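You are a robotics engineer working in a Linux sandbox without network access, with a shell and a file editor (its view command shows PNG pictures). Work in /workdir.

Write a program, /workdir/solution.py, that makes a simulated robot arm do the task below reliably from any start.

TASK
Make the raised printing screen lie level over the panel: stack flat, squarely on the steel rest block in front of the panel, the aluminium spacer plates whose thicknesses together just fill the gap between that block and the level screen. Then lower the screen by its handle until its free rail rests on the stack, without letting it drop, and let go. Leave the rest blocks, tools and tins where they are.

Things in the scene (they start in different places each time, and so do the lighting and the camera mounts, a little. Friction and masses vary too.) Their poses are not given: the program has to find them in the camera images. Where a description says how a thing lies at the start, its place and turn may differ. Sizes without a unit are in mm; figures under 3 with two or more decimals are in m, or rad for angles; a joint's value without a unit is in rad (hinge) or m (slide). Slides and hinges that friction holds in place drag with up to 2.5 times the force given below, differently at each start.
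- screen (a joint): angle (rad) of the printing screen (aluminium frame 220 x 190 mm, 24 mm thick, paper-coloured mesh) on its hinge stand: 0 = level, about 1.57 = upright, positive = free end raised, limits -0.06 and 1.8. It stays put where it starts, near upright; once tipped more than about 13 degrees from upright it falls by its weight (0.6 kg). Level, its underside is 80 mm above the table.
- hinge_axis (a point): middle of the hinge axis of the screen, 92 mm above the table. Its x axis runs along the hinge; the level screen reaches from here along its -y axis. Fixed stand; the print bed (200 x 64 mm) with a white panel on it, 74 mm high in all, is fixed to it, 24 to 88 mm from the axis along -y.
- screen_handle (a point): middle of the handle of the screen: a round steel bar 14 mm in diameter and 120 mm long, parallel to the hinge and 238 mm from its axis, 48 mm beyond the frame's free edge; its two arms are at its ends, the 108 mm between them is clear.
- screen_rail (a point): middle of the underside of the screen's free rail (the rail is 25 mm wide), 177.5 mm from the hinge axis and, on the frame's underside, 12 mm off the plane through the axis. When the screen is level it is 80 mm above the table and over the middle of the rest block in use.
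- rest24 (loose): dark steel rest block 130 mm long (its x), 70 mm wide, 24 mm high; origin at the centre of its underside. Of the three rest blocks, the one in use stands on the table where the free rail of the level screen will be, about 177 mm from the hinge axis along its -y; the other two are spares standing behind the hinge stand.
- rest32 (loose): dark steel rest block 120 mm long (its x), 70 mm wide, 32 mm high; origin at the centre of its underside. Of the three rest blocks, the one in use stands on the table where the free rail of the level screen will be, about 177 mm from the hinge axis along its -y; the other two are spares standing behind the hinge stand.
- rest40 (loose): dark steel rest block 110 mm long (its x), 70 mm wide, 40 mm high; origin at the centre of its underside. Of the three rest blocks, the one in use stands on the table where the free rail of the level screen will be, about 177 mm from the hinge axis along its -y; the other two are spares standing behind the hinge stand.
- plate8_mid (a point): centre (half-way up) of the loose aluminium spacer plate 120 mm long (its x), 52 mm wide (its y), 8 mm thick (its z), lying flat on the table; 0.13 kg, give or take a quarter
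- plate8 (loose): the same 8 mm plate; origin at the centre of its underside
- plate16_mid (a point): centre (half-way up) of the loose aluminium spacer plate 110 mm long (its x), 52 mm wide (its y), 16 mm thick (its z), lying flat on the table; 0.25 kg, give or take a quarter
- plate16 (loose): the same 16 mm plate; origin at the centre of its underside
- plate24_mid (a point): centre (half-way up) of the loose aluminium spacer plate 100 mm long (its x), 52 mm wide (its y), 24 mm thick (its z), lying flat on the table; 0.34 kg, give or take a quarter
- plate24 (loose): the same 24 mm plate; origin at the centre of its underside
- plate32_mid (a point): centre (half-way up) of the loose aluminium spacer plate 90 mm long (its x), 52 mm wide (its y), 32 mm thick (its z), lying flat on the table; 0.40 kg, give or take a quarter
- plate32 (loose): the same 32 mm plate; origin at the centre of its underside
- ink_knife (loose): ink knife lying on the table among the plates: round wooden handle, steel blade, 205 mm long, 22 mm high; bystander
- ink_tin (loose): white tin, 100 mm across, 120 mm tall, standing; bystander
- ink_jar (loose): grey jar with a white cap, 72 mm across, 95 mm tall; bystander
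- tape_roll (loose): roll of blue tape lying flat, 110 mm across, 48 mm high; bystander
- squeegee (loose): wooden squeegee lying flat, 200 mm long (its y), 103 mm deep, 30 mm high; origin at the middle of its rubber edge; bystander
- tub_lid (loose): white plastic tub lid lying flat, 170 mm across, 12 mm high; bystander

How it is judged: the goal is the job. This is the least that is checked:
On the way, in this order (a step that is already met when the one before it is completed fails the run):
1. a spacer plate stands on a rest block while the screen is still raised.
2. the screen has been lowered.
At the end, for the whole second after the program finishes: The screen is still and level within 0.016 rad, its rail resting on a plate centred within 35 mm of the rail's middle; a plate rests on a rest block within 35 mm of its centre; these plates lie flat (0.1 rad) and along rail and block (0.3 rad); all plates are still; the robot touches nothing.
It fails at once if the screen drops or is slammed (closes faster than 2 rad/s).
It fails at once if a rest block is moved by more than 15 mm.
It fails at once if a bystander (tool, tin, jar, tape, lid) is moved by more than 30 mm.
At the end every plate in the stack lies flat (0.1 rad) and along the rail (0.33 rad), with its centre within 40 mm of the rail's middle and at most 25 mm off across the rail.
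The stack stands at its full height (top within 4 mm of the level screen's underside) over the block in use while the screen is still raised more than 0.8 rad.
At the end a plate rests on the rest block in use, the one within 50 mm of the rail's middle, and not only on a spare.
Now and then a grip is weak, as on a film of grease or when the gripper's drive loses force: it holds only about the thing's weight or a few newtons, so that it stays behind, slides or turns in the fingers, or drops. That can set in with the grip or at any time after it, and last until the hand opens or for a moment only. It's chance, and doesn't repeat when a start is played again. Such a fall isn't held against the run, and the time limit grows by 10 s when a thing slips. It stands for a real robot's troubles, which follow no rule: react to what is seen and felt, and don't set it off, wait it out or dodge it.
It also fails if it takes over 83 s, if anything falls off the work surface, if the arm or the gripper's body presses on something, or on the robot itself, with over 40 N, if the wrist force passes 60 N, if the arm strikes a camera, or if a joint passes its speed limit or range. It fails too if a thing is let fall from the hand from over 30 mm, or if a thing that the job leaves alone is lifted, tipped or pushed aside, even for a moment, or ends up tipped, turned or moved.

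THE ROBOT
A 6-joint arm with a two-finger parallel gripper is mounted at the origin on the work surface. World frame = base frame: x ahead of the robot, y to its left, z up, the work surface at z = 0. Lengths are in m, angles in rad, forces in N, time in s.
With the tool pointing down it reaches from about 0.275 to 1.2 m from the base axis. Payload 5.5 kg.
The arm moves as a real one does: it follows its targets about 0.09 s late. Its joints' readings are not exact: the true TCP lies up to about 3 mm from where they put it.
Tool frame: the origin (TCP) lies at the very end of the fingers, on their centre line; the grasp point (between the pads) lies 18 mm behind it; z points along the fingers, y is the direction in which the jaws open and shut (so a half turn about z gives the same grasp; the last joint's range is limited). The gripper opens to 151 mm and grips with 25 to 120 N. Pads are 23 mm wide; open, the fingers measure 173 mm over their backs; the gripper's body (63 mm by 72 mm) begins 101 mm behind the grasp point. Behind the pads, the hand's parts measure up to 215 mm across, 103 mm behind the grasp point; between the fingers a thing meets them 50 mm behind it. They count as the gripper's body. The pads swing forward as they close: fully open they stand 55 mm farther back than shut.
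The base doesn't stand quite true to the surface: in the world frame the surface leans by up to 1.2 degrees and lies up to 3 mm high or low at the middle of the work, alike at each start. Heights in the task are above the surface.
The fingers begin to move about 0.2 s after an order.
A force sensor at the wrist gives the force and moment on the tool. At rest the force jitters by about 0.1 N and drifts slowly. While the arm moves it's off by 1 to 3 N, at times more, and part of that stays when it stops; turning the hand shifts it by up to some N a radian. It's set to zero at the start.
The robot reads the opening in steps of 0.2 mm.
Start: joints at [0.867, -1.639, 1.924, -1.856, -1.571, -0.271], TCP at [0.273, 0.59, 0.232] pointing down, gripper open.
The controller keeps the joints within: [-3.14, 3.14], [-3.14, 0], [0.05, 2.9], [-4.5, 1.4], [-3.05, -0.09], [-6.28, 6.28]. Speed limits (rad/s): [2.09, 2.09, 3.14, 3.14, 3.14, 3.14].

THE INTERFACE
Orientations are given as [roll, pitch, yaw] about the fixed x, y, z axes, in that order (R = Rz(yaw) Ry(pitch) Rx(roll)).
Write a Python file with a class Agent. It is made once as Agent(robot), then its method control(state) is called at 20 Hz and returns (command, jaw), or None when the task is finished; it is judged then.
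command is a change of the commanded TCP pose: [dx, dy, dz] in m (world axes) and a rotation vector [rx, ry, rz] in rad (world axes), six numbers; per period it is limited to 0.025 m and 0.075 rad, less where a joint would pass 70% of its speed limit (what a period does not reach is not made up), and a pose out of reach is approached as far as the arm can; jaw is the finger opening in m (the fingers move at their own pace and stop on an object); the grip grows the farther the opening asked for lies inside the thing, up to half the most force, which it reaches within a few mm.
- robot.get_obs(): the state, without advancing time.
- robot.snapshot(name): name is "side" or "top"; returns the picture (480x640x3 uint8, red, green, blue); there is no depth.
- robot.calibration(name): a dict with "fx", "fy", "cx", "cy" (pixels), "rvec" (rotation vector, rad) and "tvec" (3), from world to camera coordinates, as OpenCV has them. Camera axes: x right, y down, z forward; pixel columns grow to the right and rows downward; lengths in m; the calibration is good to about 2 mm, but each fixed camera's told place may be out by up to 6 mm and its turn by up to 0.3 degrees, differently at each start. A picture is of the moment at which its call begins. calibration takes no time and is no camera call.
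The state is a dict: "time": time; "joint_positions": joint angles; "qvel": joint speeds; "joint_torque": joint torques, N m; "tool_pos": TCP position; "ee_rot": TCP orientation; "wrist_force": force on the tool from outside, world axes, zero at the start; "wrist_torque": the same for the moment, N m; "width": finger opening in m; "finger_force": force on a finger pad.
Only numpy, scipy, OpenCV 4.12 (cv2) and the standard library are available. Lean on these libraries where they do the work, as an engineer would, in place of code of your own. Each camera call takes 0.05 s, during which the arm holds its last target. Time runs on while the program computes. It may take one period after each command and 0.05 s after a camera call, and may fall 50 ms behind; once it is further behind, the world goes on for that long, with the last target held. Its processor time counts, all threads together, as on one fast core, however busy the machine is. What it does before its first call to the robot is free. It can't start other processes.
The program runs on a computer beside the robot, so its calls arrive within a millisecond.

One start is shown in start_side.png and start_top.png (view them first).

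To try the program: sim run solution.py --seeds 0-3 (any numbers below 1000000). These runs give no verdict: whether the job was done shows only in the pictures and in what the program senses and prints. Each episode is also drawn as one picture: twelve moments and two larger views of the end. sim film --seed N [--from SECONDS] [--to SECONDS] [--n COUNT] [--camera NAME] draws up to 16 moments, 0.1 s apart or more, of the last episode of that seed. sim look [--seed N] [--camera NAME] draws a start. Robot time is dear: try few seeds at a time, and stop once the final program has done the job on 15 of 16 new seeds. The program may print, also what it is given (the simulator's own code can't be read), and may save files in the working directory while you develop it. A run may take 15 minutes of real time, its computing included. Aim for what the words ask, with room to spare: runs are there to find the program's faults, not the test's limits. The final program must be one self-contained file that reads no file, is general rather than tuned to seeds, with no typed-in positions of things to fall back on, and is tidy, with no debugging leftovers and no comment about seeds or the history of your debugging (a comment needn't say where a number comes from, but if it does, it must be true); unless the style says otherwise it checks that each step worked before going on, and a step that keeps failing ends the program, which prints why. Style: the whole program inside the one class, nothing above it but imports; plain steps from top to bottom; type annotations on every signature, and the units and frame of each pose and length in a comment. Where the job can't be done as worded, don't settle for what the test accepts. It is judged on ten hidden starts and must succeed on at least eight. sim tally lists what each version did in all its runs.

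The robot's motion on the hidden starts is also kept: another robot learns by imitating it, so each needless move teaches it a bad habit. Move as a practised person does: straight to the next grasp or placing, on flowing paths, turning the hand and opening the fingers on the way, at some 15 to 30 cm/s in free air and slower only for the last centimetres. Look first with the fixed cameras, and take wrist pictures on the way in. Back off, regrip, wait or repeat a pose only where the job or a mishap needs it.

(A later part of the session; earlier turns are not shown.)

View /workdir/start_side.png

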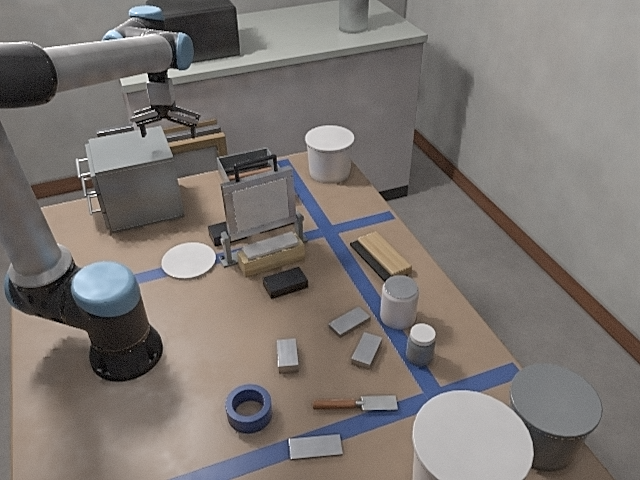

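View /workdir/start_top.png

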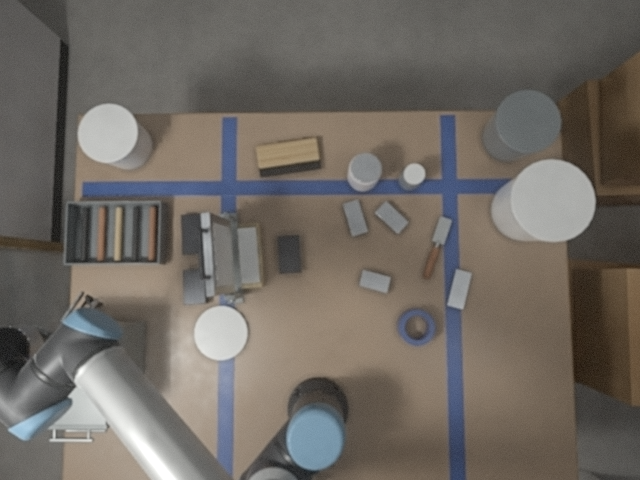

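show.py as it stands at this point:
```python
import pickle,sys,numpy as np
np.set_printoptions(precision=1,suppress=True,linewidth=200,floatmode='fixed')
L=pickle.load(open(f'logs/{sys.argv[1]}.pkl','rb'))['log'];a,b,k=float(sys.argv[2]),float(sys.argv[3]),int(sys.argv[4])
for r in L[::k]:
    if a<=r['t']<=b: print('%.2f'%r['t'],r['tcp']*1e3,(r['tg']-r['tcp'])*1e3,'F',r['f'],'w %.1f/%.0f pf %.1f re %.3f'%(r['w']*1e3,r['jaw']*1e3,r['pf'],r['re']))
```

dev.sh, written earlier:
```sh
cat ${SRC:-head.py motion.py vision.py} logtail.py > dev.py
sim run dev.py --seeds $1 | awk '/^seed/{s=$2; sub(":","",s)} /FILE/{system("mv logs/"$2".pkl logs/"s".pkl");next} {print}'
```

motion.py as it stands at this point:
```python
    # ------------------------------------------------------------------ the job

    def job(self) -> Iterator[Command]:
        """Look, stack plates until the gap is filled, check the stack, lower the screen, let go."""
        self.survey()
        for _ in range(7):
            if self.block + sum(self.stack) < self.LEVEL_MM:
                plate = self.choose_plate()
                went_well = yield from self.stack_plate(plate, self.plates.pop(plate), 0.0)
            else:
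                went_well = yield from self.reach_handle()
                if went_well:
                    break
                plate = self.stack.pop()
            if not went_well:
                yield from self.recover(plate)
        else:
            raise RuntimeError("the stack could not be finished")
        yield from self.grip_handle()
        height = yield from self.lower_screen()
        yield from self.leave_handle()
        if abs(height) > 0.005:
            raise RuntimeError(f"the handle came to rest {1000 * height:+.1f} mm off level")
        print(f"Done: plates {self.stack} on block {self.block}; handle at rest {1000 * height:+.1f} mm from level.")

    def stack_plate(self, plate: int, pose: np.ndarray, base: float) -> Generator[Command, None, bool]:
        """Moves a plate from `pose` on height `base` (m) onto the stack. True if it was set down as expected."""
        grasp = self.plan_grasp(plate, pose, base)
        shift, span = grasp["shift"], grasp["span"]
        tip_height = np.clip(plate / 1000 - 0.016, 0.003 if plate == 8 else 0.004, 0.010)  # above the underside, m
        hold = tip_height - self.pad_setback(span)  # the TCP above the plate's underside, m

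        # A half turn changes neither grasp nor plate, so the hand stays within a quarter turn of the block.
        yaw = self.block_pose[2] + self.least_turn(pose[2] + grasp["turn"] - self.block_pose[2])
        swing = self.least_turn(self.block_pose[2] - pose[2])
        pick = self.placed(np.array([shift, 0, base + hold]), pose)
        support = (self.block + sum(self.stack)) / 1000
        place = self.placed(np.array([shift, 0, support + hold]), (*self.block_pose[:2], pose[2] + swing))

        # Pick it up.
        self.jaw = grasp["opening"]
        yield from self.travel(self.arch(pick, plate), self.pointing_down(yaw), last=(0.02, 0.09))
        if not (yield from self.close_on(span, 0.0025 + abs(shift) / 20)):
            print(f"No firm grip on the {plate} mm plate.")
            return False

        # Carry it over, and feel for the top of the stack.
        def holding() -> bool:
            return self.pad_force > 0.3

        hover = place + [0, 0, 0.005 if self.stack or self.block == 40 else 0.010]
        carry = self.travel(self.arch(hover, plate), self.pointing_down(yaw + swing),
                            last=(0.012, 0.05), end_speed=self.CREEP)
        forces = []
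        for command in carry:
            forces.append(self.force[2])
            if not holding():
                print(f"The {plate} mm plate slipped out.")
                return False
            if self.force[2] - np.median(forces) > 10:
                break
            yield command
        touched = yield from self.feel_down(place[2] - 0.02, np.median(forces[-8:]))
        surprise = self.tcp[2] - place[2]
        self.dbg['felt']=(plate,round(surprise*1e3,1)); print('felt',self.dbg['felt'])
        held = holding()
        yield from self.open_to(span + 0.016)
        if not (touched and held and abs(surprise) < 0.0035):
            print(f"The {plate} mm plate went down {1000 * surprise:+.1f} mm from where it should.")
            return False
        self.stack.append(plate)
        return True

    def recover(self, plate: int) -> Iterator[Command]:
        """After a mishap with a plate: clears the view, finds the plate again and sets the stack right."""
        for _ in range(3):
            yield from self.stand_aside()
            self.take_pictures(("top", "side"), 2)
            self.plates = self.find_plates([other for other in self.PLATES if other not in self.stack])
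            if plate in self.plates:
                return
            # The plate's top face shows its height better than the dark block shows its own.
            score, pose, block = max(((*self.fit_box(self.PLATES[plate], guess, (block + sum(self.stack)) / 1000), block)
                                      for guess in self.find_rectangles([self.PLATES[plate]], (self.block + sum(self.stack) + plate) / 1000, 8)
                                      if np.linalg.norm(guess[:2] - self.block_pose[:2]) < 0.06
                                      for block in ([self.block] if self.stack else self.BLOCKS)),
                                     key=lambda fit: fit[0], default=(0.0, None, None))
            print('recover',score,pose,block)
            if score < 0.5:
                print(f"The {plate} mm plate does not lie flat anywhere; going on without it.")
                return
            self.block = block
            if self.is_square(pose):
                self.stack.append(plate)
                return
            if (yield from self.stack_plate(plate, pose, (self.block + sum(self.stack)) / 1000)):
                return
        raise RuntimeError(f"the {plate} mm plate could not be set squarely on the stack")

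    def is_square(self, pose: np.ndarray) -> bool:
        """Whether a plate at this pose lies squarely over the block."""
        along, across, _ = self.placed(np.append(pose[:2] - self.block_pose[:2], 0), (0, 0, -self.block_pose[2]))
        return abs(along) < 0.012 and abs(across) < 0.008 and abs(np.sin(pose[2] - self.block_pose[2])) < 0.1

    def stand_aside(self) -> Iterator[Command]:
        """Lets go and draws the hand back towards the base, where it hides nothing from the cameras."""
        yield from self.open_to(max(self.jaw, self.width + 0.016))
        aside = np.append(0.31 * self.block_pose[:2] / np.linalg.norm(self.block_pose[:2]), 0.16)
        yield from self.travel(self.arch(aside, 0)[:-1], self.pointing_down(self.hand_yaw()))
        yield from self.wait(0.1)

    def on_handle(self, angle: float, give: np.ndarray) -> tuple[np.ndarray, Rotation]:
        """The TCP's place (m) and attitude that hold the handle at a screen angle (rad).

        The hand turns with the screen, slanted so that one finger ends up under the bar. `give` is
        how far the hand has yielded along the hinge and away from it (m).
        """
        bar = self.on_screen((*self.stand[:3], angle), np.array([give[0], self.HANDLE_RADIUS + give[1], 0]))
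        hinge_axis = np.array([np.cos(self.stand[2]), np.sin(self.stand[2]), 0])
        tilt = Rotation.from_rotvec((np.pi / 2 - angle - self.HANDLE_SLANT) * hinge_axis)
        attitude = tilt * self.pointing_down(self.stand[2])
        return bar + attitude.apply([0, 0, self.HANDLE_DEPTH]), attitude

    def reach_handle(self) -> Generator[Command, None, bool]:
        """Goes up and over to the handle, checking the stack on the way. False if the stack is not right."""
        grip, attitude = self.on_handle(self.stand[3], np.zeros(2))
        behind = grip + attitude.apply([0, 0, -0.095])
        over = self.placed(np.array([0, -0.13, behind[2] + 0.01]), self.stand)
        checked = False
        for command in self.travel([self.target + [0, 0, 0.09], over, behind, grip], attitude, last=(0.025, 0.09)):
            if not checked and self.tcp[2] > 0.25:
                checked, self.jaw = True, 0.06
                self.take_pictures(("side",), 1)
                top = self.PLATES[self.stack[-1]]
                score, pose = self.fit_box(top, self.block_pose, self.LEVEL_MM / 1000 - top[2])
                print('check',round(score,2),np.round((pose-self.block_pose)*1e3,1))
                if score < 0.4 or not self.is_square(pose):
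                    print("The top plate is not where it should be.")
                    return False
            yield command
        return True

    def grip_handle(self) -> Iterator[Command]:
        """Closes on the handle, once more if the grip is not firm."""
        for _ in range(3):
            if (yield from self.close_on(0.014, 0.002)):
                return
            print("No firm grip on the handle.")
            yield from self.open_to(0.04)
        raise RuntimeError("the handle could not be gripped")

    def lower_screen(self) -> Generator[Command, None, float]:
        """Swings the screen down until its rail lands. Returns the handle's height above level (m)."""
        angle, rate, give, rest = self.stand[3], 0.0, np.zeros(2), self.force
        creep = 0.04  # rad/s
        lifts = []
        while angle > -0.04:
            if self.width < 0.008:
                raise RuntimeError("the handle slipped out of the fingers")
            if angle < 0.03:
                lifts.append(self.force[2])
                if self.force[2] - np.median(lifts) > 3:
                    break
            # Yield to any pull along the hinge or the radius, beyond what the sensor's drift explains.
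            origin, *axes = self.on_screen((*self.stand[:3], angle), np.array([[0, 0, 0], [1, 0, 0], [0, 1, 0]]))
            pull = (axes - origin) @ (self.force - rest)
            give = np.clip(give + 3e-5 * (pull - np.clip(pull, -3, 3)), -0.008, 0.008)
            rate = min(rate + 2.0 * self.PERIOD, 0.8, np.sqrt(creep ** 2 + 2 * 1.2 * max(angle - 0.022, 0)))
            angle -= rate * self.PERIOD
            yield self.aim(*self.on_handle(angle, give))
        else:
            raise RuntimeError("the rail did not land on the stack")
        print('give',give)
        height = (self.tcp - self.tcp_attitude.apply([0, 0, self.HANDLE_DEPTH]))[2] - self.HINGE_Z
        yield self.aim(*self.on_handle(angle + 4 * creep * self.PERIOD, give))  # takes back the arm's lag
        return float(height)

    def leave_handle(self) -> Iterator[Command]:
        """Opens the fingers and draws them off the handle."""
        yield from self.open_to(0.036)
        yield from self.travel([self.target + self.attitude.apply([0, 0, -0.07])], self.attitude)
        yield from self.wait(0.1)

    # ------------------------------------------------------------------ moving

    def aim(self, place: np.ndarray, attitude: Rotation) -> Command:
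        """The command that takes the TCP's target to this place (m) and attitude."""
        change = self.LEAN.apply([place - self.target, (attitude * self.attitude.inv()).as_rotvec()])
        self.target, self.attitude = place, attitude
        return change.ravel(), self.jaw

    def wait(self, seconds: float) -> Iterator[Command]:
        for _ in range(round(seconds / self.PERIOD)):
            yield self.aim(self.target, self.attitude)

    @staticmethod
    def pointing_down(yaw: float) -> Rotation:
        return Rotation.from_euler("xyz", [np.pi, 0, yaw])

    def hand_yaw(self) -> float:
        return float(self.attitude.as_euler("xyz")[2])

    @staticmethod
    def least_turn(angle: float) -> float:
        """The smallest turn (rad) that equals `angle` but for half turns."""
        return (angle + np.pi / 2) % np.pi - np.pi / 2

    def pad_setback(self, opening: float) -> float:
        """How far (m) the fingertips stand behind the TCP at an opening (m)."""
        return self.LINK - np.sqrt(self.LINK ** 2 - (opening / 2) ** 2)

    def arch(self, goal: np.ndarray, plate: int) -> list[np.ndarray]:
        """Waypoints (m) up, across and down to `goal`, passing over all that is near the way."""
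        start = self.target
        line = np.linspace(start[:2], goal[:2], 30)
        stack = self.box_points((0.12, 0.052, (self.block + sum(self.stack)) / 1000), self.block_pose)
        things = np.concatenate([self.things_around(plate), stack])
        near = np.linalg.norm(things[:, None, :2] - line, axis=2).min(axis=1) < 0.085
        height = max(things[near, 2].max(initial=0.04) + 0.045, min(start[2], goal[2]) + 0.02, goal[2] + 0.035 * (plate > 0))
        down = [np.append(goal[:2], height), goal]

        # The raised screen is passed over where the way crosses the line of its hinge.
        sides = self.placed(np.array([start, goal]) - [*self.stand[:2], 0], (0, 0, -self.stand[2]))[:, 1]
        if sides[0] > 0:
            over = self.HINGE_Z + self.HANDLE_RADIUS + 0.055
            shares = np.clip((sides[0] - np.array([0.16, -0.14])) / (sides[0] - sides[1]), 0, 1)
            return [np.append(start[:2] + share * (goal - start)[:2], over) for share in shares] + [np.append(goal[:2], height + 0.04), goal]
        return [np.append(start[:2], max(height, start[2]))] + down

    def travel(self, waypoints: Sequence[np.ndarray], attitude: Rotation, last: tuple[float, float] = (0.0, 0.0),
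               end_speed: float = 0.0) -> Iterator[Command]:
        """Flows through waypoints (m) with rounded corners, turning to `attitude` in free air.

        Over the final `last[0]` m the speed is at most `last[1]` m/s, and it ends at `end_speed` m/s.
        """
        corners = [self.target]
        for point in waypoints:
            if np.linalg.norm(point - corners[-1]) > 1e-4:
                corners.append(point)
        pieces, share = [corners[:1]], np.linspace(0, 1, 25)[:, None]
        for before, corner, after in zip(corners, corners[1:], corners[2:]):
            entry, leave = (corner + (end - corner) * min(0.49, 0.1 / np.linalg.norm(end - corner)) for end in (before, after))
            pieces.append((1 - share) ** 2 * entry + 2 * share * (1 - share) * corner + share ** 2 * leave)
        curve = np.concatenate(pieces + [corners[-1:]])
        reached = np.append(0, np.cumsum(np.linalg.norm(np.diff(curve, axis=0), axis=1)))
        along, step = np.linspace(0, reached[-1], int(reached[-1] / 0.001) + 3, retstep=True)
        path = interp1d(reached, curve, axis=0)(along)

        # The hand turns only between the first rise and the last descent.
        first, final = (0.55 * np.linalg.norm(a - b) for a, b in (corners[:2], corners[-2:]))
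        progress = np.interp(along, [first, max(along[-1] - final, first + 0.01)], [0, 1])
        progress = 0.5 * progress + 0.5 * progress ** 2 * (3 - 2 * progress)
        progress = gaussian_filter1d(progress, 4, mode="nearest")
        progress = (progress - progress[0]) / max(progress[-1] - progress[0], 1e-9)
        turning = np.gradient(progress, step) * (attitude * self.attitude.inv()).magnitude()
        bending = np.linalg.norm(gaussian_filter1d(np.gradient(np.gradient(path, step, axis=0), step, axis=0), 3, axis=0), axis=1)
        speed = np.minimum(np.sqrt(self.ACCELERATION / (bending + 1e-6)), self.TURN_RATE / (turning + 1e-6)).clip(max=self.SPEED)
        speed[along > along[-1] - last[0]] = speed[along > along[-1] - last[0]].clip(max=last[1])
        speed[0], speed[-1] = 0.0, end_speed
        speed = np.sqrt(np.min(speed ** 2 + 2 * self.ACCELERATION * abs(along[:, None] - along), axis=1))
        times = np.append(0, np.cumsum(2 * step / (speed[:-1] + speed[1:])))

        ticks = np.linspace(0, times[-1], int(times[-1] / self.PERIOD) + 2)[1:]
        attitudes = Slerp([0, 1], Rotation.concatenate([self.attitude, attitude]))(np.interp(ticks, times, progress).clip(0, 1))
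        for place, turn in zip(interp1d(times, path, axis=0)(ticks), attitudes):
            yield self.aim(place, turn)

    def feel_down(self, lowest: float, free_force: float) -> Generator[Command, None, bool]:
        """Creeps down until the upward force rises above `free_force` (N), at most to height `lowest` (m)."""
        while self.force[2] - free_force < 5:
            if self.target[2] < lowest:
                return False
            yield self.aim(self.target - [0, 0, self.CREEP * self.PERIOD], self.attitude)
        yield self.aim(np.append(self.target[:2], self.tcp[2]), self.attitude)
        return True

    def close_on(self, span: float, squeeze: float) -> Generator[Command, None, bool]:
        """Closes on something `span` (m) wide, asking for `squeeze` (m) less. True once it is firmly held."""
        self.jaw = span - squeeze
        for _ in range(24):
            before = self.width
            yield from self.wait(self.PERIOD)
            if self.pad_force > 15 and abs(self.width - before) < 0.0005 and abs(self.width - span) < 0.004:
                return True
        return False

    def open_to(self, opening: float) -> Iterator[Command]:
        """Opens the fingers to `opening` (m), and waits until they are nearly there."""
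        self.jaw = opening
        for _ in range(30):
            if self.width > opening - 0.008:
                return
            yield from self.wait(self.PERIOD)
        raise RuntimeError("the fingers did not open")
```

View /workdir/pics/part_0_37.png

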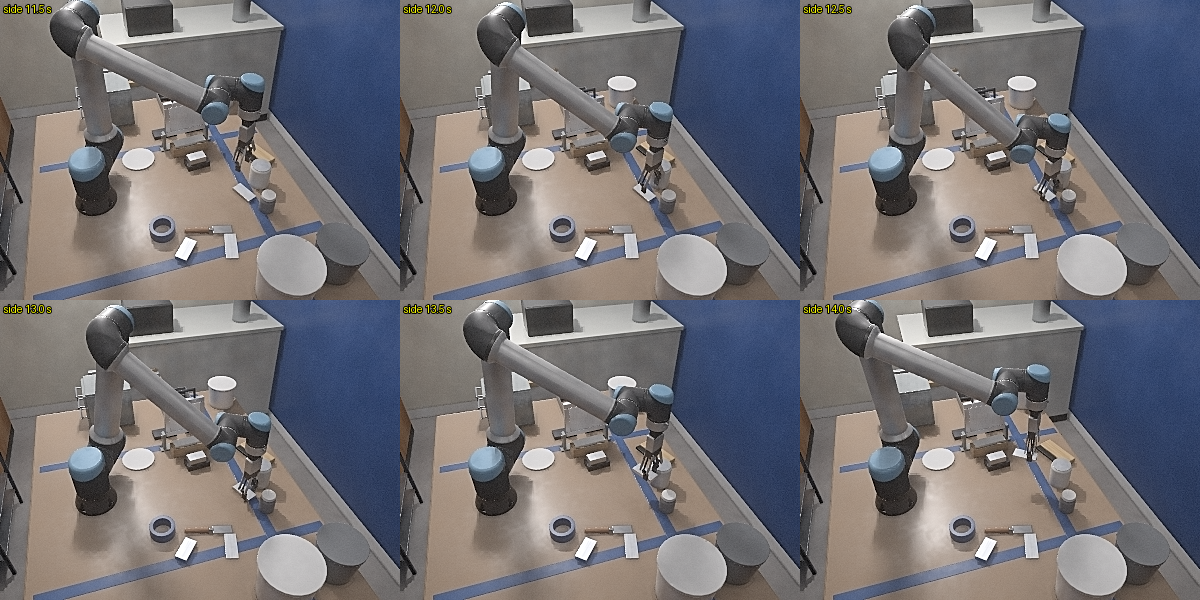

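```bash
cd /workdir; python3 - <<'E'
s=open('motion.py').read()
def R(a,b):
    global s
    assert a in s,a
    s=s.replace(a,b)
R("min(0.49, 0.1 / np","min(0.49, 0.06 / np")
R("first, final = (0.55 * np.linalg.norm(a - b) for a, b in (corners[:2], corners[-2:]))","first, final = (max(0.55 * rise, rise - 0.05) for rise in abs(np.diff(corners, axis=0)[[0, -1], 2]))")
R("free_force < 5","free_force < 10")
R('''        if not (touched and held and abs(surprise) < 0.0035):
''','''        # Touch tells the block better than the cameras do, but a plate that sank in the fingers also lands early.
        felt = min(self.BLOCKS, key=lambda block: abs(block - self.block - 1000 * surprise))
        doubtful = abs(felt - self.block - 1000 * surprise) > 2.5 or (felt > self.block and len(self.stack) > 0)
        if doubtful or not (touched and held):
''')
R('''            return False
        self.stack.append(plate)
''','''            return False
        self.block = felt
        self.stack.append(plate)
''')
open('motion.py','w').write(s)
E
bash dev.sh 100-111 | grep -v "drawn\|give"
```

```text
seed 100: ran (22.42 s, 1.57 s of it while the program computed)
  peaks (forces smoothed over 0.04 s; joint_speed as a share of its limit): {'wrist_N': 19.21, 'joint_speed': 0.43}
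  printed:
    felt (16, np.float64(0.2))
    felt (32, np.float64(0.3))
    check 0.79 [-2.4 -0.2  1. ]
    Done: plates [16, 32] on block 32; handle at rest -0.9 mm from level.
seed 101: ran (25.13 s, 1.53 s of it while the program computed)
  peaks (forces smoothed over 0.04 s; joint_speed as a share of its limit): {'wrist_N': 16.54, 'joint_speed': 0.42}
  printed:
    felt (16, np.float64(-0.1))
    felt (24, np.float64(0.2))
    check 0.57 [ -2.2  -1.4 -15.9]
    Done: plates [16, 24] on block 40; handle at rest -0.9 mm from level.
seed 102: ran (23.14 s, 1.54 s of it while the program computed)
  peaks (forces smoothed over 0.04 s; joint_speed as a share of its limit): {'wrist_N': 17.85, 'joint_speed': 0.41}
  printed:
    felt (16, np.float64(0.1))
    felt (32, np.float64(0.2))
    check 0.72 [ 0.2 -0.9  1. ]
    Done: plates [16, 32] on block 32; handle at rest -0.7 mm from level.
seed 103: ran (22.15 s, 1.55 s of it while the program computed)
  peaks (forces smoothed over 0.04 s; joint_speed as a share of its limit): {'wrist_N': 18.7, 'joint_speed': 0.43}
  printed:
    felt (16, np.float64(0.1))
    felt (32, np.float64(0.3))
    check 0.84 [-0.4  0.3  6.7]
    Done: plates [16, 32] on block 32; handle at rest -1.1 mm from level.
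seed 104: stopped at 17.57 s: the force at the wrist passed 60 N (17.57 s, 1.91 s of it while the program computed)
  peaks (forces smoothed over 0.04 s; joint_speed as a share of its limit): {'wrist_N': 65.05, 'joint_speed': 0.53}
  printed:
    felt (16, np.float64(0.3))
    The 24 mm plate slipped out.
seed 105: ran (24.17 s, 1.72 s of it while the program computed)
  peaks (forces smoothed over 0.04 s; joint_speed as a share of its limit): {'wrist_N': 17.23, 'joint_speed': 0.42}
  printed:
    felt (16, np.float64(-0.0))
    felt (32, np.float64(0.3))
    check 0.94 [ 0.4 -1.1 -0.2]
    Done: plates [16, 32] on block 32; handle at rest -1.5 mm from level.
seed 106: ran (24.12 s, 1.62 s of it while the program computed)
  peaks (forces smoothed over 0.04 s; joint_speed as a share of its limit): {'wrist_N': 18.27, 'joint_speed': 0.38}
  printed:
    felt (16, np.float64(0.4))
    felt (24, np.float64(0.2))
    check 0.93 [-0.2  1.  12.7]
    Done: plates [16, 24] on block 40; handle at rest -1.4 mm from level.
seed 107: ran (25.16 s, 1.51 s of it while the program computed)
  peaks (forces smoothed over 0.04 s; joint_speed as a share of its limit): {'wrist_N': 17.44, 'joint_speed': 0.38}
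  printed:
    felt (24, np.float64(-0.0))
    felt (32, np.float64(0.1))
    check 0.91 [-0.7  0.4 -2.3]
    Done: plates [24, 32] on block 24; handle at rest -1.4 mm from level.
seed 108: stopped at 16.02 s: the force at the wrist passed 60 N (16.02 s, 2.17 s of it while the program computed)
  peaks (forces smoothed over 0.04 s; joint_speed as a share of its limit): {'wrist_N': 73.97, 'joint_speed': 0.37}
  printed:
    The 24 mm plate slipped out.
    felt (24, np.float64(-8.8))
seed 109: ran (26.36 s, 1.76 s of it while the program computed)
  peaks (forces smoothed over 0.04 s; joint_speed as a share of its limit): {'wrist_N': 18.19, 'joint_speed': 0.52}
  printed:
    felt (24, np.float64(0.1))
    felt (32, np.float64(-5.9))
    The 32 mm plate went down -5.9 mm from where it should.
    recover 0.6443863690567755 [0.5037953  0.07567093 3.05880939] 24
    check 0.75 [-1.8 -2.2 -5.1]
    Done: plates [24, 32] on block 24; handle at rest -1.3 mm from level.
seed 110: ran (25.48 s, 1.33 s of it while the program computed)
  peaks (forces smoothed over 0.04 s; joint_speed as a share of its limit): {'wrist_N': 17.74, 'joint_speed': 0.49}
  printed:
    felt (16, np.float64(-0.1))
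    felt (24, np.float64(0.1))
    check 0.77 [ 0.4 -1.8 20.9]
    Done: plates [16, 24] on block 40; handle at rest -1.3 mm from level.
seed 111: ran (25.26 s, 1.66 s of it while the program computed)
  peaks (forces smoothed over 0.04 s; joint_speed as a share of its limit): {'wrist_N': 21.17, 'joint_speed': 0.37}
  printed:
    felt (16, np.float64(-1.9))
    felt (24, np.float64(-0.6))
    check 0.48 [ -0.1  -1.7 -36.4]
    Done: plates [16, 24] on block 40; handle at rest -1.2 mm from level.
12 run
```

```bash
cd /workdir; sim film --seed 104 --from 11.5 --to 17.6 --n 16 --camera side; sim film --seed 108 --from 5.5 --to 16 --n 16 --camera side; python3 show.py 109 11.8 17 1; echo; python3 show.py 111 6 11 2
```

```text
picture: /workdir/pics/part_1_104.png
picture: /workdir/pics/part_2_108.png
11.84 [ 468.1 -154.5    8.2] [ 0.5 -0.4 14.6] F [ 0.3  0.9 -5.3] w 50.6/49 pf 42.9 re 0.001
11.89 [ 468.0 -154.4   12.3] [ 0.6 -0.5 20.2] F [-0.1  0.4 -4.6] w 50.6/49 pf 42.9 re 0.002
11.94 [ 468.0 -154.4   18.6] [ 0.6 -0.5 25.7] F [ 0.6  1.1 -5.2] w 50.6/49 pf 42.9 re 0.002
11.99 [ 467.9 -154.4   27.0] [ 0.7 -0.2 29.0] F [-0.6  1.2 -5.3] w 50.6/49 pf 42.9 re 0.005
12.04 [ 468.0 -154.5   37.5] [ 0.9  1.8 28.0] F [-1.2  0.4 -4.2] w 50.6/49 pf 42.9 re 0.023
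12.09 [ 468.3 -154.3   49.0] [ 1.3  5.4 24.4] F [-0.6 -2.4 -3.0] w 50.6/49 pf 42.8 re 0.040
12.14 [ 468.8 -153.4   59.7] [ 1.6  9.9 20.2] F [-1.2 -2.3 -1.6] w 50.6/49 pf 42.8 re 0.050
12.19 [ 469.4 -150.8   68.7] [ 2.2 14.6 16.6] F [ 0.2 -1.3 -1.5] w 50.6/49 pf 42.9 re 0.059
12.24 [ 470.2 -146.3   76.2] [ 2.9 19.8 13.3] F [ 0.2 -0.6 -2.3] w 50.6/49 pf 42.9 re 0.072
12.29 [ 471.2 -140.0   82.2] [ 3.9 25.7 10.1] F [-0.4 -1.4 -2.5] w 50.6/49 pf 42.9 re 0.091
12.34 [ 472.5 -131.5   87.0] [ 4.7 30.7  6.5] F [-1.6 -1.6 -2.4] w 50.6/49 pf 42.9 re 0.111
12.39 [ 474.3 -120.7   90.5] [ 5.0 33.1  3.1] F [ 0.2 -0.0 -2.1] w 50.6/49 pf 42.9 re 0.126
12.44 [ 476.3 -108.2   92.7] [ 5.0 33.4  1.0] F [-0.4  0.1 -2.0] w 50.6/49 pf 42.9 re 0.133
12.49 [478.3 -95.0  93.4] [ 5.0 32.6  0.2] F [-0.2  1.7 -3.6] w 50.6/49 pf 42.9 re 0.135
12.54 [480.3 -81.8  93.6] [ 5.0 31.7  0.1] F [-0.4  1.2 -1.7] w 50.6/49 pf 42.9 re 0.136
12.59 [482.2 -69.1  93.5] [ 5.0 31.3  0.2] F [ 0.4  0.9 -3.2] w 50.6/49 pf 42.9 re 0.136
12.64 [484.1 -56.6  93.4] [ 5.1 31.1  0.2] F [ 0.8  0.8 -2.9] w 50.6/49 pf 42.9 re 0.137
12.69 [486.0 -44.4  93.4] [ 5.1 31.4  0.2] F [ 1.4  0.9 -3.2] w 50.6/49 pf 42.9 re 0.137
12.74 [488.0 -32.1  93.4] [ 5.2 32.1  0.3] F [ 2.0  1.6 -2.0] w 50.6/49 pf 42.9 re 0.137
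12.79 [489.9 -19.6  93.3] [ 5.5 33.1  0.4] F [-0.6  1.1 -2.3] w 50.6/49 pf 42.9 re 0.136
12.84 [492.0  -6.9  93.4] [ 5.5 33.8  0.2] F [-0.1  0.7 -2.3] w 50.6/49 pf 42.9 re 0.132
12.89 [494.0   6.3  93.3] [ 5.6 34.2 -0.5] F [-0.3  0.2 -3.2] w 50.6/49 pf 42.9 re 0.124
12.94 [496.2  19.7  93.3] [ 5.3 32.9 -1.8] F [ 0.4  0.3 -2.4] w 50.6/49 pf 42.9 re 0.110
12.99 [498.4  33.1  92.9] [ 4.8 29.4 -3.6] F [ 1.0  0.5 -2.2] w 50.6/49 pf 42.9 re 0.090
13.04 [500.4  45.7  91.9] [ 3.9 24.3 -5.5] F [ 0.4  2.1 -0.4] w 50.6/49 pf 42.9 re 0.068
13.09 [502.2  56.7  90.2] [ 2.9 18.0 -7.4] F [ 1.0  3.5 -1.3] w 50.6/49 pf 42.9 re 0.049
13.14 [503.5  65.5  87.7] [ 1.9 11.6 -9.4] F [ 1.6  3.2 -1.1] w 50.6/49 pf 42.9 re 0.033
13.19 [504.4  71.8  84.4] [  1.0   5.5 -11.2] F [ 1.6  3.0 -2.4] w 50.6/49 pf 42.9 re 0.019
13.24 [505.0  75.4  80.4] [  0.4   1.8 -10.3] F [ 1.7  3.6 -2.6] w 50.6/49 pf 42.9 re 0.009
13.29 [505.2  77.0  75.8] [ 0.2  0.3 -8.1] F [ 1.8  2.3 -2.6] w 50.6/49 pf 42.9 re 0.004
13.34 [505.0  77.4  71.7] [ 0.4 -0.1 -6.5] F [ 0.7  1.3 -3.5] w 50.6/49 pf 42.9 re 0.002
13.39 [505.0  77.4  68.7] [ 0.5 -0.2 -5.9] F [ 1.3  1.3 -3.7] w 50.6/49 pf 42.9 re 0.001
13.44 [505.1  77.4  66.2] [ 0.4 -0.1 -5.8] F [ 0.9  0.6 -3.3] w 50.6/49 pf 42.9 re 0.001
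13.49 [505.1  77.3  63.7] [ 0.3 -0.1 -5.1] F [ 0.5  0.9 -3.0] w 50.6/49 pf 42.9 re 0.001
13.54 [505.2  77.3  61.4] [ 0.3 -0.0 -3.4] F [ 0.8  0.9 -3.3] w 50.6/49 pf 42.9 re 0.001
13.59 [505.1  77.3  59.3] [ 0.4 -0.0 -2.1] F [ 1.2  1.9 -3.6] w 50.6/49 pf 42.9 re 0.001
13.64 [505.0  77.3  58.1] [ 0.5 -0.0 -1.5] F [ 1.1  1.5 -3.6] w 50.6/49 pf 42.9 re 0.001
13.69 [505.1  77.3  57.2] [ 0.4 -0.1 -1.4] F [ 1.1  1.2 -3.2] w 50.6/49 pf 42.9 re 0.001
13.74 [505.1  77.3  56.5] [ 0.4 -0.0 -1.4] F [ 1.3  0.9 -3.0] w 50.6/49 pf 42.9 re 0.001
13.79 [505.2  77.3  55.9] [ 0.3 -0.1 -1.4] F [ 0.9  1.0 -3.1] w 50.6/49 pf 42.9 re 0.001
13.84 [505.1  77.3  55.2] [ 0.3 -0.1 -1.4] F [ 0.8  1.0 -2.7] w 50.6/49 pf 42.9 re 0.001
13.89 [505.1  77.3  54.5] [ 0.3 -0.0 -1.4] F [ 1.1  1.0 -2.8] w 50.6/49 pf 42.9 re 0.001
13.94 [505.2  77.3  53.8] [ 0.3 -0.0 -1.5] F [-0.2  2.5  3.4] w 50.6/49 pf 43.5 re 0.001
13.99 [505.6  77.2  53.5] [-0.1  0.0 -1.9] F [-0.2  1.8  6.1] w 50.6/49 pf 44.2 re 0.000
14.04 [505.8  77.2  53.0] [-0.3  0.1 -2.0] F [0.1 1.9 5.8] w 50.6/49 pf 44.9 re 0.001
14.09 [505.9  77.2  52.4] [-0.4  0.0 -2.1] F [0.6 2.1 6.4] w 50.6/49 pf 45.7 re 0.001
14.14 [506.0  77.2  51.7] [-0.5  0.1 -2.2] F [0.9 2.2 6.5] w 50.6/49 pf 46.5 re 0.001
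14.19 [506.0  77.2  51.1] [-0.6  0.1 -2.2] F [1.0 1.8 6.4] w 50.6/49 pf 47.4 re 0.001
14.24 [506.0  77.2  50.4] [-0.6  0.1 -2.2] F [1.1 2.0 6.7] w 50.6/49 pf 48.4 re 0.001
14.29 [506.1  77.2  49.7] [-0.6  0.1 -2.2] F [0.8 2.0 6.8] w 50.6/49 pf 49.4 re 0.001
14.34 [506.1  77.2  49.0] [-0.6  0.1 -2.2] F [0.9 1.8 7.2] w 50.6/49 pf 50.4 re 0.001
14.39 [506.1  77.2  48.3] [-0.7  0.1  0.0] F [0.8 1.7 7.4] w 50.6/49 pf 51.5 re 0.001
14.44 [506.1  77.2  47.7] [-0.6  0.1  0.6] F [1.7 1.7 6.1] w 50.6/68 pf 52.5 re 0.001
14.49 [505.7  77.2  47.9] [-0.2  0.1  0.4] F [ 1.2  0.9 -2.3] w 50.6/68 pf 51.4 re 0.000
14.54 [505.3  77.3  48.0] [ 0.1 -0.0  0.3] F [ 1.0  1.2 -2.8] w 50.6/68 pf 51.2 re 0.000
14.59 [505.2  77.3  48.0] [ 0.2 -0.0  0.3] F [ 0.9  1.1 -2.8] w 50.6/68 pf 51.2 re 0.001
14.64 [505.2  77.3  48.1] [ 0.3 -0.0  0.2] F [ 1.2  1.0 -2.7] w 50.6/68 pf 51.2 re 0.001
14.69 [505.3  77.3  48.1] [ 0.2 -0.0  0.2] F [1.1 1.2 0.6] w 57.1/68 pf 0.0 re 0.000
14.74 [505.4  77.3  48.2] [ 0.0 -0.0  0.1] F [1.0 1.1 0.7] w 64.9/81 pf 0.0 re 0.000
14.79 [505.5  77.2  48.3] [0.0 0.0 0.1] F [1.1 1.1 0.5] w 67.8/81 pf 0.0 re 0.000
14.84 [505.5  77.2  48.3] [-0.0  0.0  0.1] F [1.0 0.9 0.4] w 68.0/81 pf 0.0 re 0.000
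14.89 [505.5  77.2  48.3] [-0.0  0.0  0.0] F [1.0 0.9 0.3] w 68.0/81 pf 0.0 re 0.000
14.94 [505.5  77.2  48.3] [-0.0  0.0  0.0] F [1.1 1.0 0.3] w 68.0/81 pf 0.0 re 0.000
14.99 [505.5  77.2  48.3] [0.0 0.0 1.1] F [1.0 1.0 0.5] w 74.3/81 pf 0.0 re 0.000
15.04 [505.4  77.3  48.3] [ 0.0 -0.0  4.3] F [1.4 0.9 0.1] w 80.4/81 pf 0.0 re 0.000
15.09 [505.3  77.3  48.9] [ 0.2 -0.0  9.1] F [ 1.5  1.1 -0.4] w 80.9/81 pf 0.0 re 0.000
15.14 [505.1  77.3  51.1] [ 0.3 -0.1 14.6] F [ 0.8  0.9 -1.3] w 80.9/81 pf 0.0 re 0.001
15.19 [505.0  77.3  55.2] [ 0.4 -0.1 20.2] F [ 0.2  0.3 -1.7] w 80.9/81 pf 0.0 re 0.001
15.24 [505.0  77.3  61.5] [ 0.5 -0.0 25.8] F [-0.0  0.4 -1.3] w 80.9/81 pf 0.0 re 0.001
15.29 [505.0  77.3  70.0] [ 0.5 -0.1 30.9] F [ 1.5  1.8 -1.3] w 80.9/81 pf 0.0 re 0.001
15.34 [505.0  77.3  80.7] [-0.1 -0.1 33.7] F [ 2.4  1.6 -1.6] w 80.9/81 pf 0.0 re 0.001
15.39 [505.2  77.3  93.3] [-2.4 -0.4 32.7] F [ 1.5  1.4 -0.6] w 80.9/81 pf 0.0 re 0.001
15.44 [505.0  77.2 106.7] [-6.1 -0.9 28.9] F [3.6 2.4 0.7] w 80.9/81 pf 0.0 re 0.001
15.49 [503.9  76.8 119.4] [-10.4  -1.4  24.0] F [2.8 0.3 1.1] w 80.9/81 pf 0.0 re 0.000
15.54 [501.2  76.3 130.3] [-14.7  -2.0  19.3] F [2.7 1.0 1.3] w 80.9/81 pf 0.0 re 0.001
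15.59 [496.7  75.7 139.2] [-19.0  -2.7  15.3] F [3.4 1.7 2.8] w 80.9/81 pf 0.0 re 0.001
15.64 [490.5  74.7 146.4] [-23.8  -3.4  11.6] F [2.6 2.7 1.5] w 80.9/81 pf 0.0 re 0.001
15.69 [482.5  73.5 152.0] [-29.1  -4.2   7.7] F [3.7 2.4 1.3] w 80.9/81 pf 0.0 re 0.001
15.74 [472.5  72.0 156.1] [-32.6  -4.7   3.9] F [4.0 0.9 1.3] w 80.9/81 pf 0.0 re 0.001
15.79 [460.6  70.1 158.9] [-34.3  -5.0   1.1] F [2.9 1.1 0.6] w 80.9/81 pf 0.0 re 0.001
15.84 [447.4  68.1 160.0] [-34.7  -5.1  -0.0] F [1.4 1.2 2.5] w 80.9/81 pf 0.0 re 0.001
15.89 [433.8  66.1 160.2] [-34.6  -5.1  -0.2] F [1.0 0.6 2.0] w 80.9/81 pf 0.0 re 0.000
15.94 [420.1  64.0 160.2] [-34.5  -5.1  -0.2] F [ 1.4  1.1 -0.4] w 80.9/81 pf 0.0 re 0.000
15.99 [406.5  62.0 160.2] [-34.5  -5.1  -0.2] F [-0.2  1.0 -0.5] w 80.9/81 pf 0.0 re 0.000
16.04 [392.8  59.9 160.2] [-34.4  -5.1  -0.2] F [0.5 0.1 1.6] w 80.9/81 pf 0.0 re 0.000
16.09 [379.3  57.8 160.2] [-34.3  -5.1  -0.2] F [ 0.5  0.3 -0.3] w 80.9/81 pf 0.0 re 0.000
16.14 [365.7  55.7 160.2] [-32.5  -4.8  -0.2] F [1.1 0.5 1.2] w 80.9/81 pf 0.0 re 0.000
16.19 [352.3  53.7 160.2] [-28.7  -4.2  -0.2] F [-1.4  1.4 -0.2] w 80.9/81 pf 0.0 re 0.000
16.24 [339.8  51.8 160.1] [-23.8  -3.5  -0.1] F [-0.6  1.8  0.2] w 80.9/81 pf 0.0 re 0.000
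16.29 [329.1  50.2 160.1] [-18.4  -2.7  -0.1] F [-0.3  1.7  0.4] w 80.9/81 pf 0.0 re 0.000
16.34 [320.6  48.9 160.2] [-13.1  -1.9  -0.2] F [ 0.2  1.5 -1.2] w 80.9/81 pf 0.0 re 0.000
16.39 [314.1  47.9 160.1] [-7.7 -1.1 -0.1] F [-1.4  1.3 -0.6] w 80.9/81 pf 0.0 re 0.000
16.44 [309.7  47.3 160.0] [-3.3 -0.5 -0.0] F [-1.2  1.2 -0.2] w 80.9/81 pf 0.0 re 0.000
16.49 [307.5  46.9 160.0] [-1.0 -0.1 -0.0] F [-0.1  1.2 -0.1] w 80.9/81 pf 0.0 re 0.001
16.54 [306.7  46.8 160.0] [-0.2  0.0  1.1] F [0.7 1.1 0.2] w 80.9/81 pf 0.0 re 0.000

6.06 [ 580.2 -116.2    2.8] [ 0.2 -0.1 -3.1] F [-2.5 -2.2 -0.9] w 76.0/49 pf 0.0 re 0.000
6.16 [ 580.0 -116.1   -0.4] [ 0.3 -0.2  0.0] F [-2.3 -1.5  0.0] w 76.0/49 pf 0.0 re 0.001
6.26 [ 580.2 -116.2   -0.5] [ 0.2 -0.1  0.1] F [-2.7 -1.5  0.4] w 76.0/49 pf 0.0 re 0.000
6.36 [ 580.2 -116.2   -0.4] [ 0.1 -0.0  0.1] F [-2.6 -1.6  0.3] w 61.7/49 pf 0.0 re 0.000
6.46 [ 580.7 -116.4    0.0] [-0.3  0.2 -0.4] F [-5.3  0.8 10.7] w 50.6/49 pf 35.5 re 0.001
6.56 [ 580.6 -116.4    0.1] [-0.3  0.1  3.9] F [-2.0 -1.1  2.9] w 50.4/49 pf 35.7 re 0.001
6.66 [ 579.9 -116.0    2.4] [ 0.5 -0.3 14.5] F [-2.5 -1.1 -4.6] w 50.4/49 pf 36.0 re 0.001
6.76 [ 579.7 -116.0   12.7] [ 0.6 -0.3 25.7] F [-2.1 -0.7 -3.7] w 50.4/49 pf 36.0 re 0.002
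6.86 [ 579.7 -116.0   31.6] [ 0.9  2.2 27.0] F [-1.7 -1.6 -1.4] w 50.4/49 pf 36.0 re 0.050
6.96 [ 580.6 -114.6   53.2] [ 1.2 10.5 19.2] F [-1.8 -1.6  1.4] w 50.4/49 pf 36.0 re 0.110
7.06 [ 581.6 -107.1   68.9] [ 1.7 16.6 11.2] F [-1.4 -2.6 -1.0] w 50.4/49 pf 36.0 re 0.133
7.16 [583.1 -94.3  78.3] [ 1.9 17.3  5.2] F [-2.1 -2.0 -0.6] w 50.4/49 pf 36.0 re 0.136
7.26 [584.6 -80.7  82.7] [ 1.9 16.7  2.1] F [-2.4 -1.6 -1.4] w 50.4/49 pf 36.0 re 0.136
7.36 [586.1 -67.4  84.4] [ 2.0 16.2  0.6] F [-1.9 -1.7 -2.2] w 50.4/49 pf 36.0 re 0.136
7.46 [587.6 -54.6  84.9] [ 2.0 16.2  0.1] F [-2.1 -1.8 -0.4] w 50.4/49 pf 36.0 re 0.136
7.56 [589.0 -41.8  84.8] [ 2.2 16.6 -0.0] F [-0.9 -1.5 -3.6] w 50.4/49 pf 36.0 re 0.137
7.66 [590.6 -28.7  84.7] [ 2.3 17.7 -0.8] F [-2.6 -2.0 -1.9] w 50.4/49 pf 36.0 re 0.137
7.76 [592.2 -14.7  84.0] [ 2.5 19.9 -2.8] F [-1.4 -2.0 -0.9] w 50.4/49 pf 36.0 re 0.137
7.86 [594.2   0.7  81.9] [ 2.3 18.9 -7.3] F [-0.3 -1.0 -0.4] w 50.4/49 pf 36.0 re 0.113
7.96 [596.0  15.9  76.4] [  1.0   8.2 -11.9] F [-0.2 -1.4 -0.7] w 50.4/49 pf 36.0 re 0.056
8.06 [596.9  23.3  67.4] [  0.2   0.9 -11.3] F [-1.2 -0.3 -2.7] w 50.4/49 pf 36.0 re 0.012
8.16 [596.6  24.4  57.9] [ 0.5 -0.2 -6.6] F [-0.8 -1.8 -4.1] w 50.4/49 pf 36.0 re 0.001
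8.26 [596.6  24.3  52.2] [ 0.4 -0.2 -5.9] F [ 0.0 -1.5 -1.5] w 50.4/49 pf 36.0 re 0.001
8.36 [596.8  24.2  47.5] [ 0.3 -0.0 -3.5] F [-0.6 -1.9 -2.4] w 50.4/49 pf 36.0 re 0.000
8.46 [596.6  24.2  44.2] [ 0.4 -0.1 -1.7] F [-0.6 -1.6 -2.4] w 50.4/49 pf 36.0 re 0.001
8.56 [596.7  24.2  42.7] [ 0.3 -0.1 -1.5] F [-0.6 -1.6 -2.0] w 50.4/49 pf 36.0 re 0.001
8.66 [596.8  24.2  41.3] [ 0.2 -0.0 -1.6] F [-0.6 -1.6 -1.9] w 50.4/49 pf 36.0 re 0.000
8.76 [596.8  24.2  40.0] [ 0.2 -0.0 -1.7] F [-1.8 -0.7  2.5] w 50.4/49 pf 36.4 re 0.000
8.86 [597.2  24.2  39.0] [-0.2 -0.0 -2.0] F [-1.5 -0.4  4.8] w 50.4/49 pf 37.6 re 0.000
8.96 [597.4  24.2  37.8] [-0.4  0.0  0.0] F [-4.5 -0.5 18.7] w 50.4/49 pf 39.8 re 0.001
9.06 [597.8  24.1  38.0] [-0.8  0.1 -0.2] F [-0.4 -1.8  1.6] w 50.4/68 pf 38.3 re 0.002
9.16 [597.3  24.1  38.0] [-0.3  0.1 -0.2] F [-0.2 -1.7  1.9] w 50.4/68 pf 38.3 re 0.001
9.26 [597.1  24.2  37.9] [-0.1  0.0 -0.1] F [-1.1 -1.5  0.5] w 56.9/68 pf 0.0 re 0.000
9.36 [596.9  24.2  37.8] [ 0.1 -0.0  4.3] F [-0.8 -1.7 -0.4] w 67.8/76 pf 0.0 re 0.000
9.46 [596.6  24.3  40.5] [ 0.4 -0.1 14.7] F [-1.0 -1.5 -1.7] w 68.0/76 pf 0.0 re 0.001
9.56 [596.4  24.3  51.1] [ 0.6 -0.2 26.0] F [-1.4 -1.7 -2.3] w 74.3/76 pf 0.0 re 0.001
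9.66 [596.5  24.3  70.4] [ 0.5 -0.1 34.1] F [-1.6 -1.0 -2.9] w 76.0/76 pf 0.0 re 0.001
9.76 [596.8  24.2  96.7] [ 0.0 -3.5 33.6] F [-0.4  0.1  0.3] w 76.0/76 pf 0.0 re 0.003
9.86 [597.1  21.7 123.5] [ -0.7 -11.0  24.8] F [0.4 0.1 1.5] w 76.0/76 pf 0.0 re 0.006
9.96 [596.9  13.5 144.0] [ -1.3 -19.0  15.7] F [0.2 0.6 1.8] w 76.0/76 pf 0.0 re 0.006
10.06 [596.2  -1.0 157.1] [ -1.7 -28.8   7.7] F [-0.4  0.3  1.2] w 76.0/76 pf 0.0 re 0.009
10.16 [595.1 -23.0 164.0] [ -2.0 -34.3   1.0] F [-0.8  0.0  3.2] w 76.0/76 pf 0.0 re 0.012
10.26 [593.8 -49.9 165.3] [ -2.0 -35.0  -0.3] F [ 0.3 -0.1  0.7] w 76.0/76 pf 0.0 re 0.013
10.36 [592.2 -77.4 165.1] [ -1.8 -35.0  -0.1] F [-0.4 -0.4  1.0] w 76.0/76 pf 0.0 re 0.014
10.46 [ 590.9 -104.9  165.0] [ -1.8 -35.0  -0.0] F [-0.9 -0.7  0.7] w 76.0/76 pf 0.0 re 0.015
10.56 [ 589.6 -132.4  165.1] [ -1.8 -35.0  -0.1] F [ 0.2 -1.1  2.1] w 76.0/76 pf 0.0 re 0.016
10.66 [ 588.3 -160.0  165.0] [ -1.7 -35.0  -0.0] F [ 0.1 -2.0 -0.2] w 76.0/76 pf 0.0 re 0.016
10.76 [ 586.9 -187.6  165.0] [ -1.7 -35.0   0.0] F [ 0.1 -3.2 -1.2] w 76.0/76 pf 0.0 re 0.016
10.86 [ 585.6 -215.1  165.0] [ -1.8 -35.0  -0.0] F [-0.0 -2.5  0.9] w 76.0/76 pf 0.0 re 0.016
10.96 [ 584.3 -242.6  165.0] [ -1.7 -35.0  -0.0] F [-1.3 -2.4 -0.7] w 76.0/76 pf 0.0 re 0.015
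```

View /workdir/pics/part_1_104.png

View /workdir/pics/part_2_108.png

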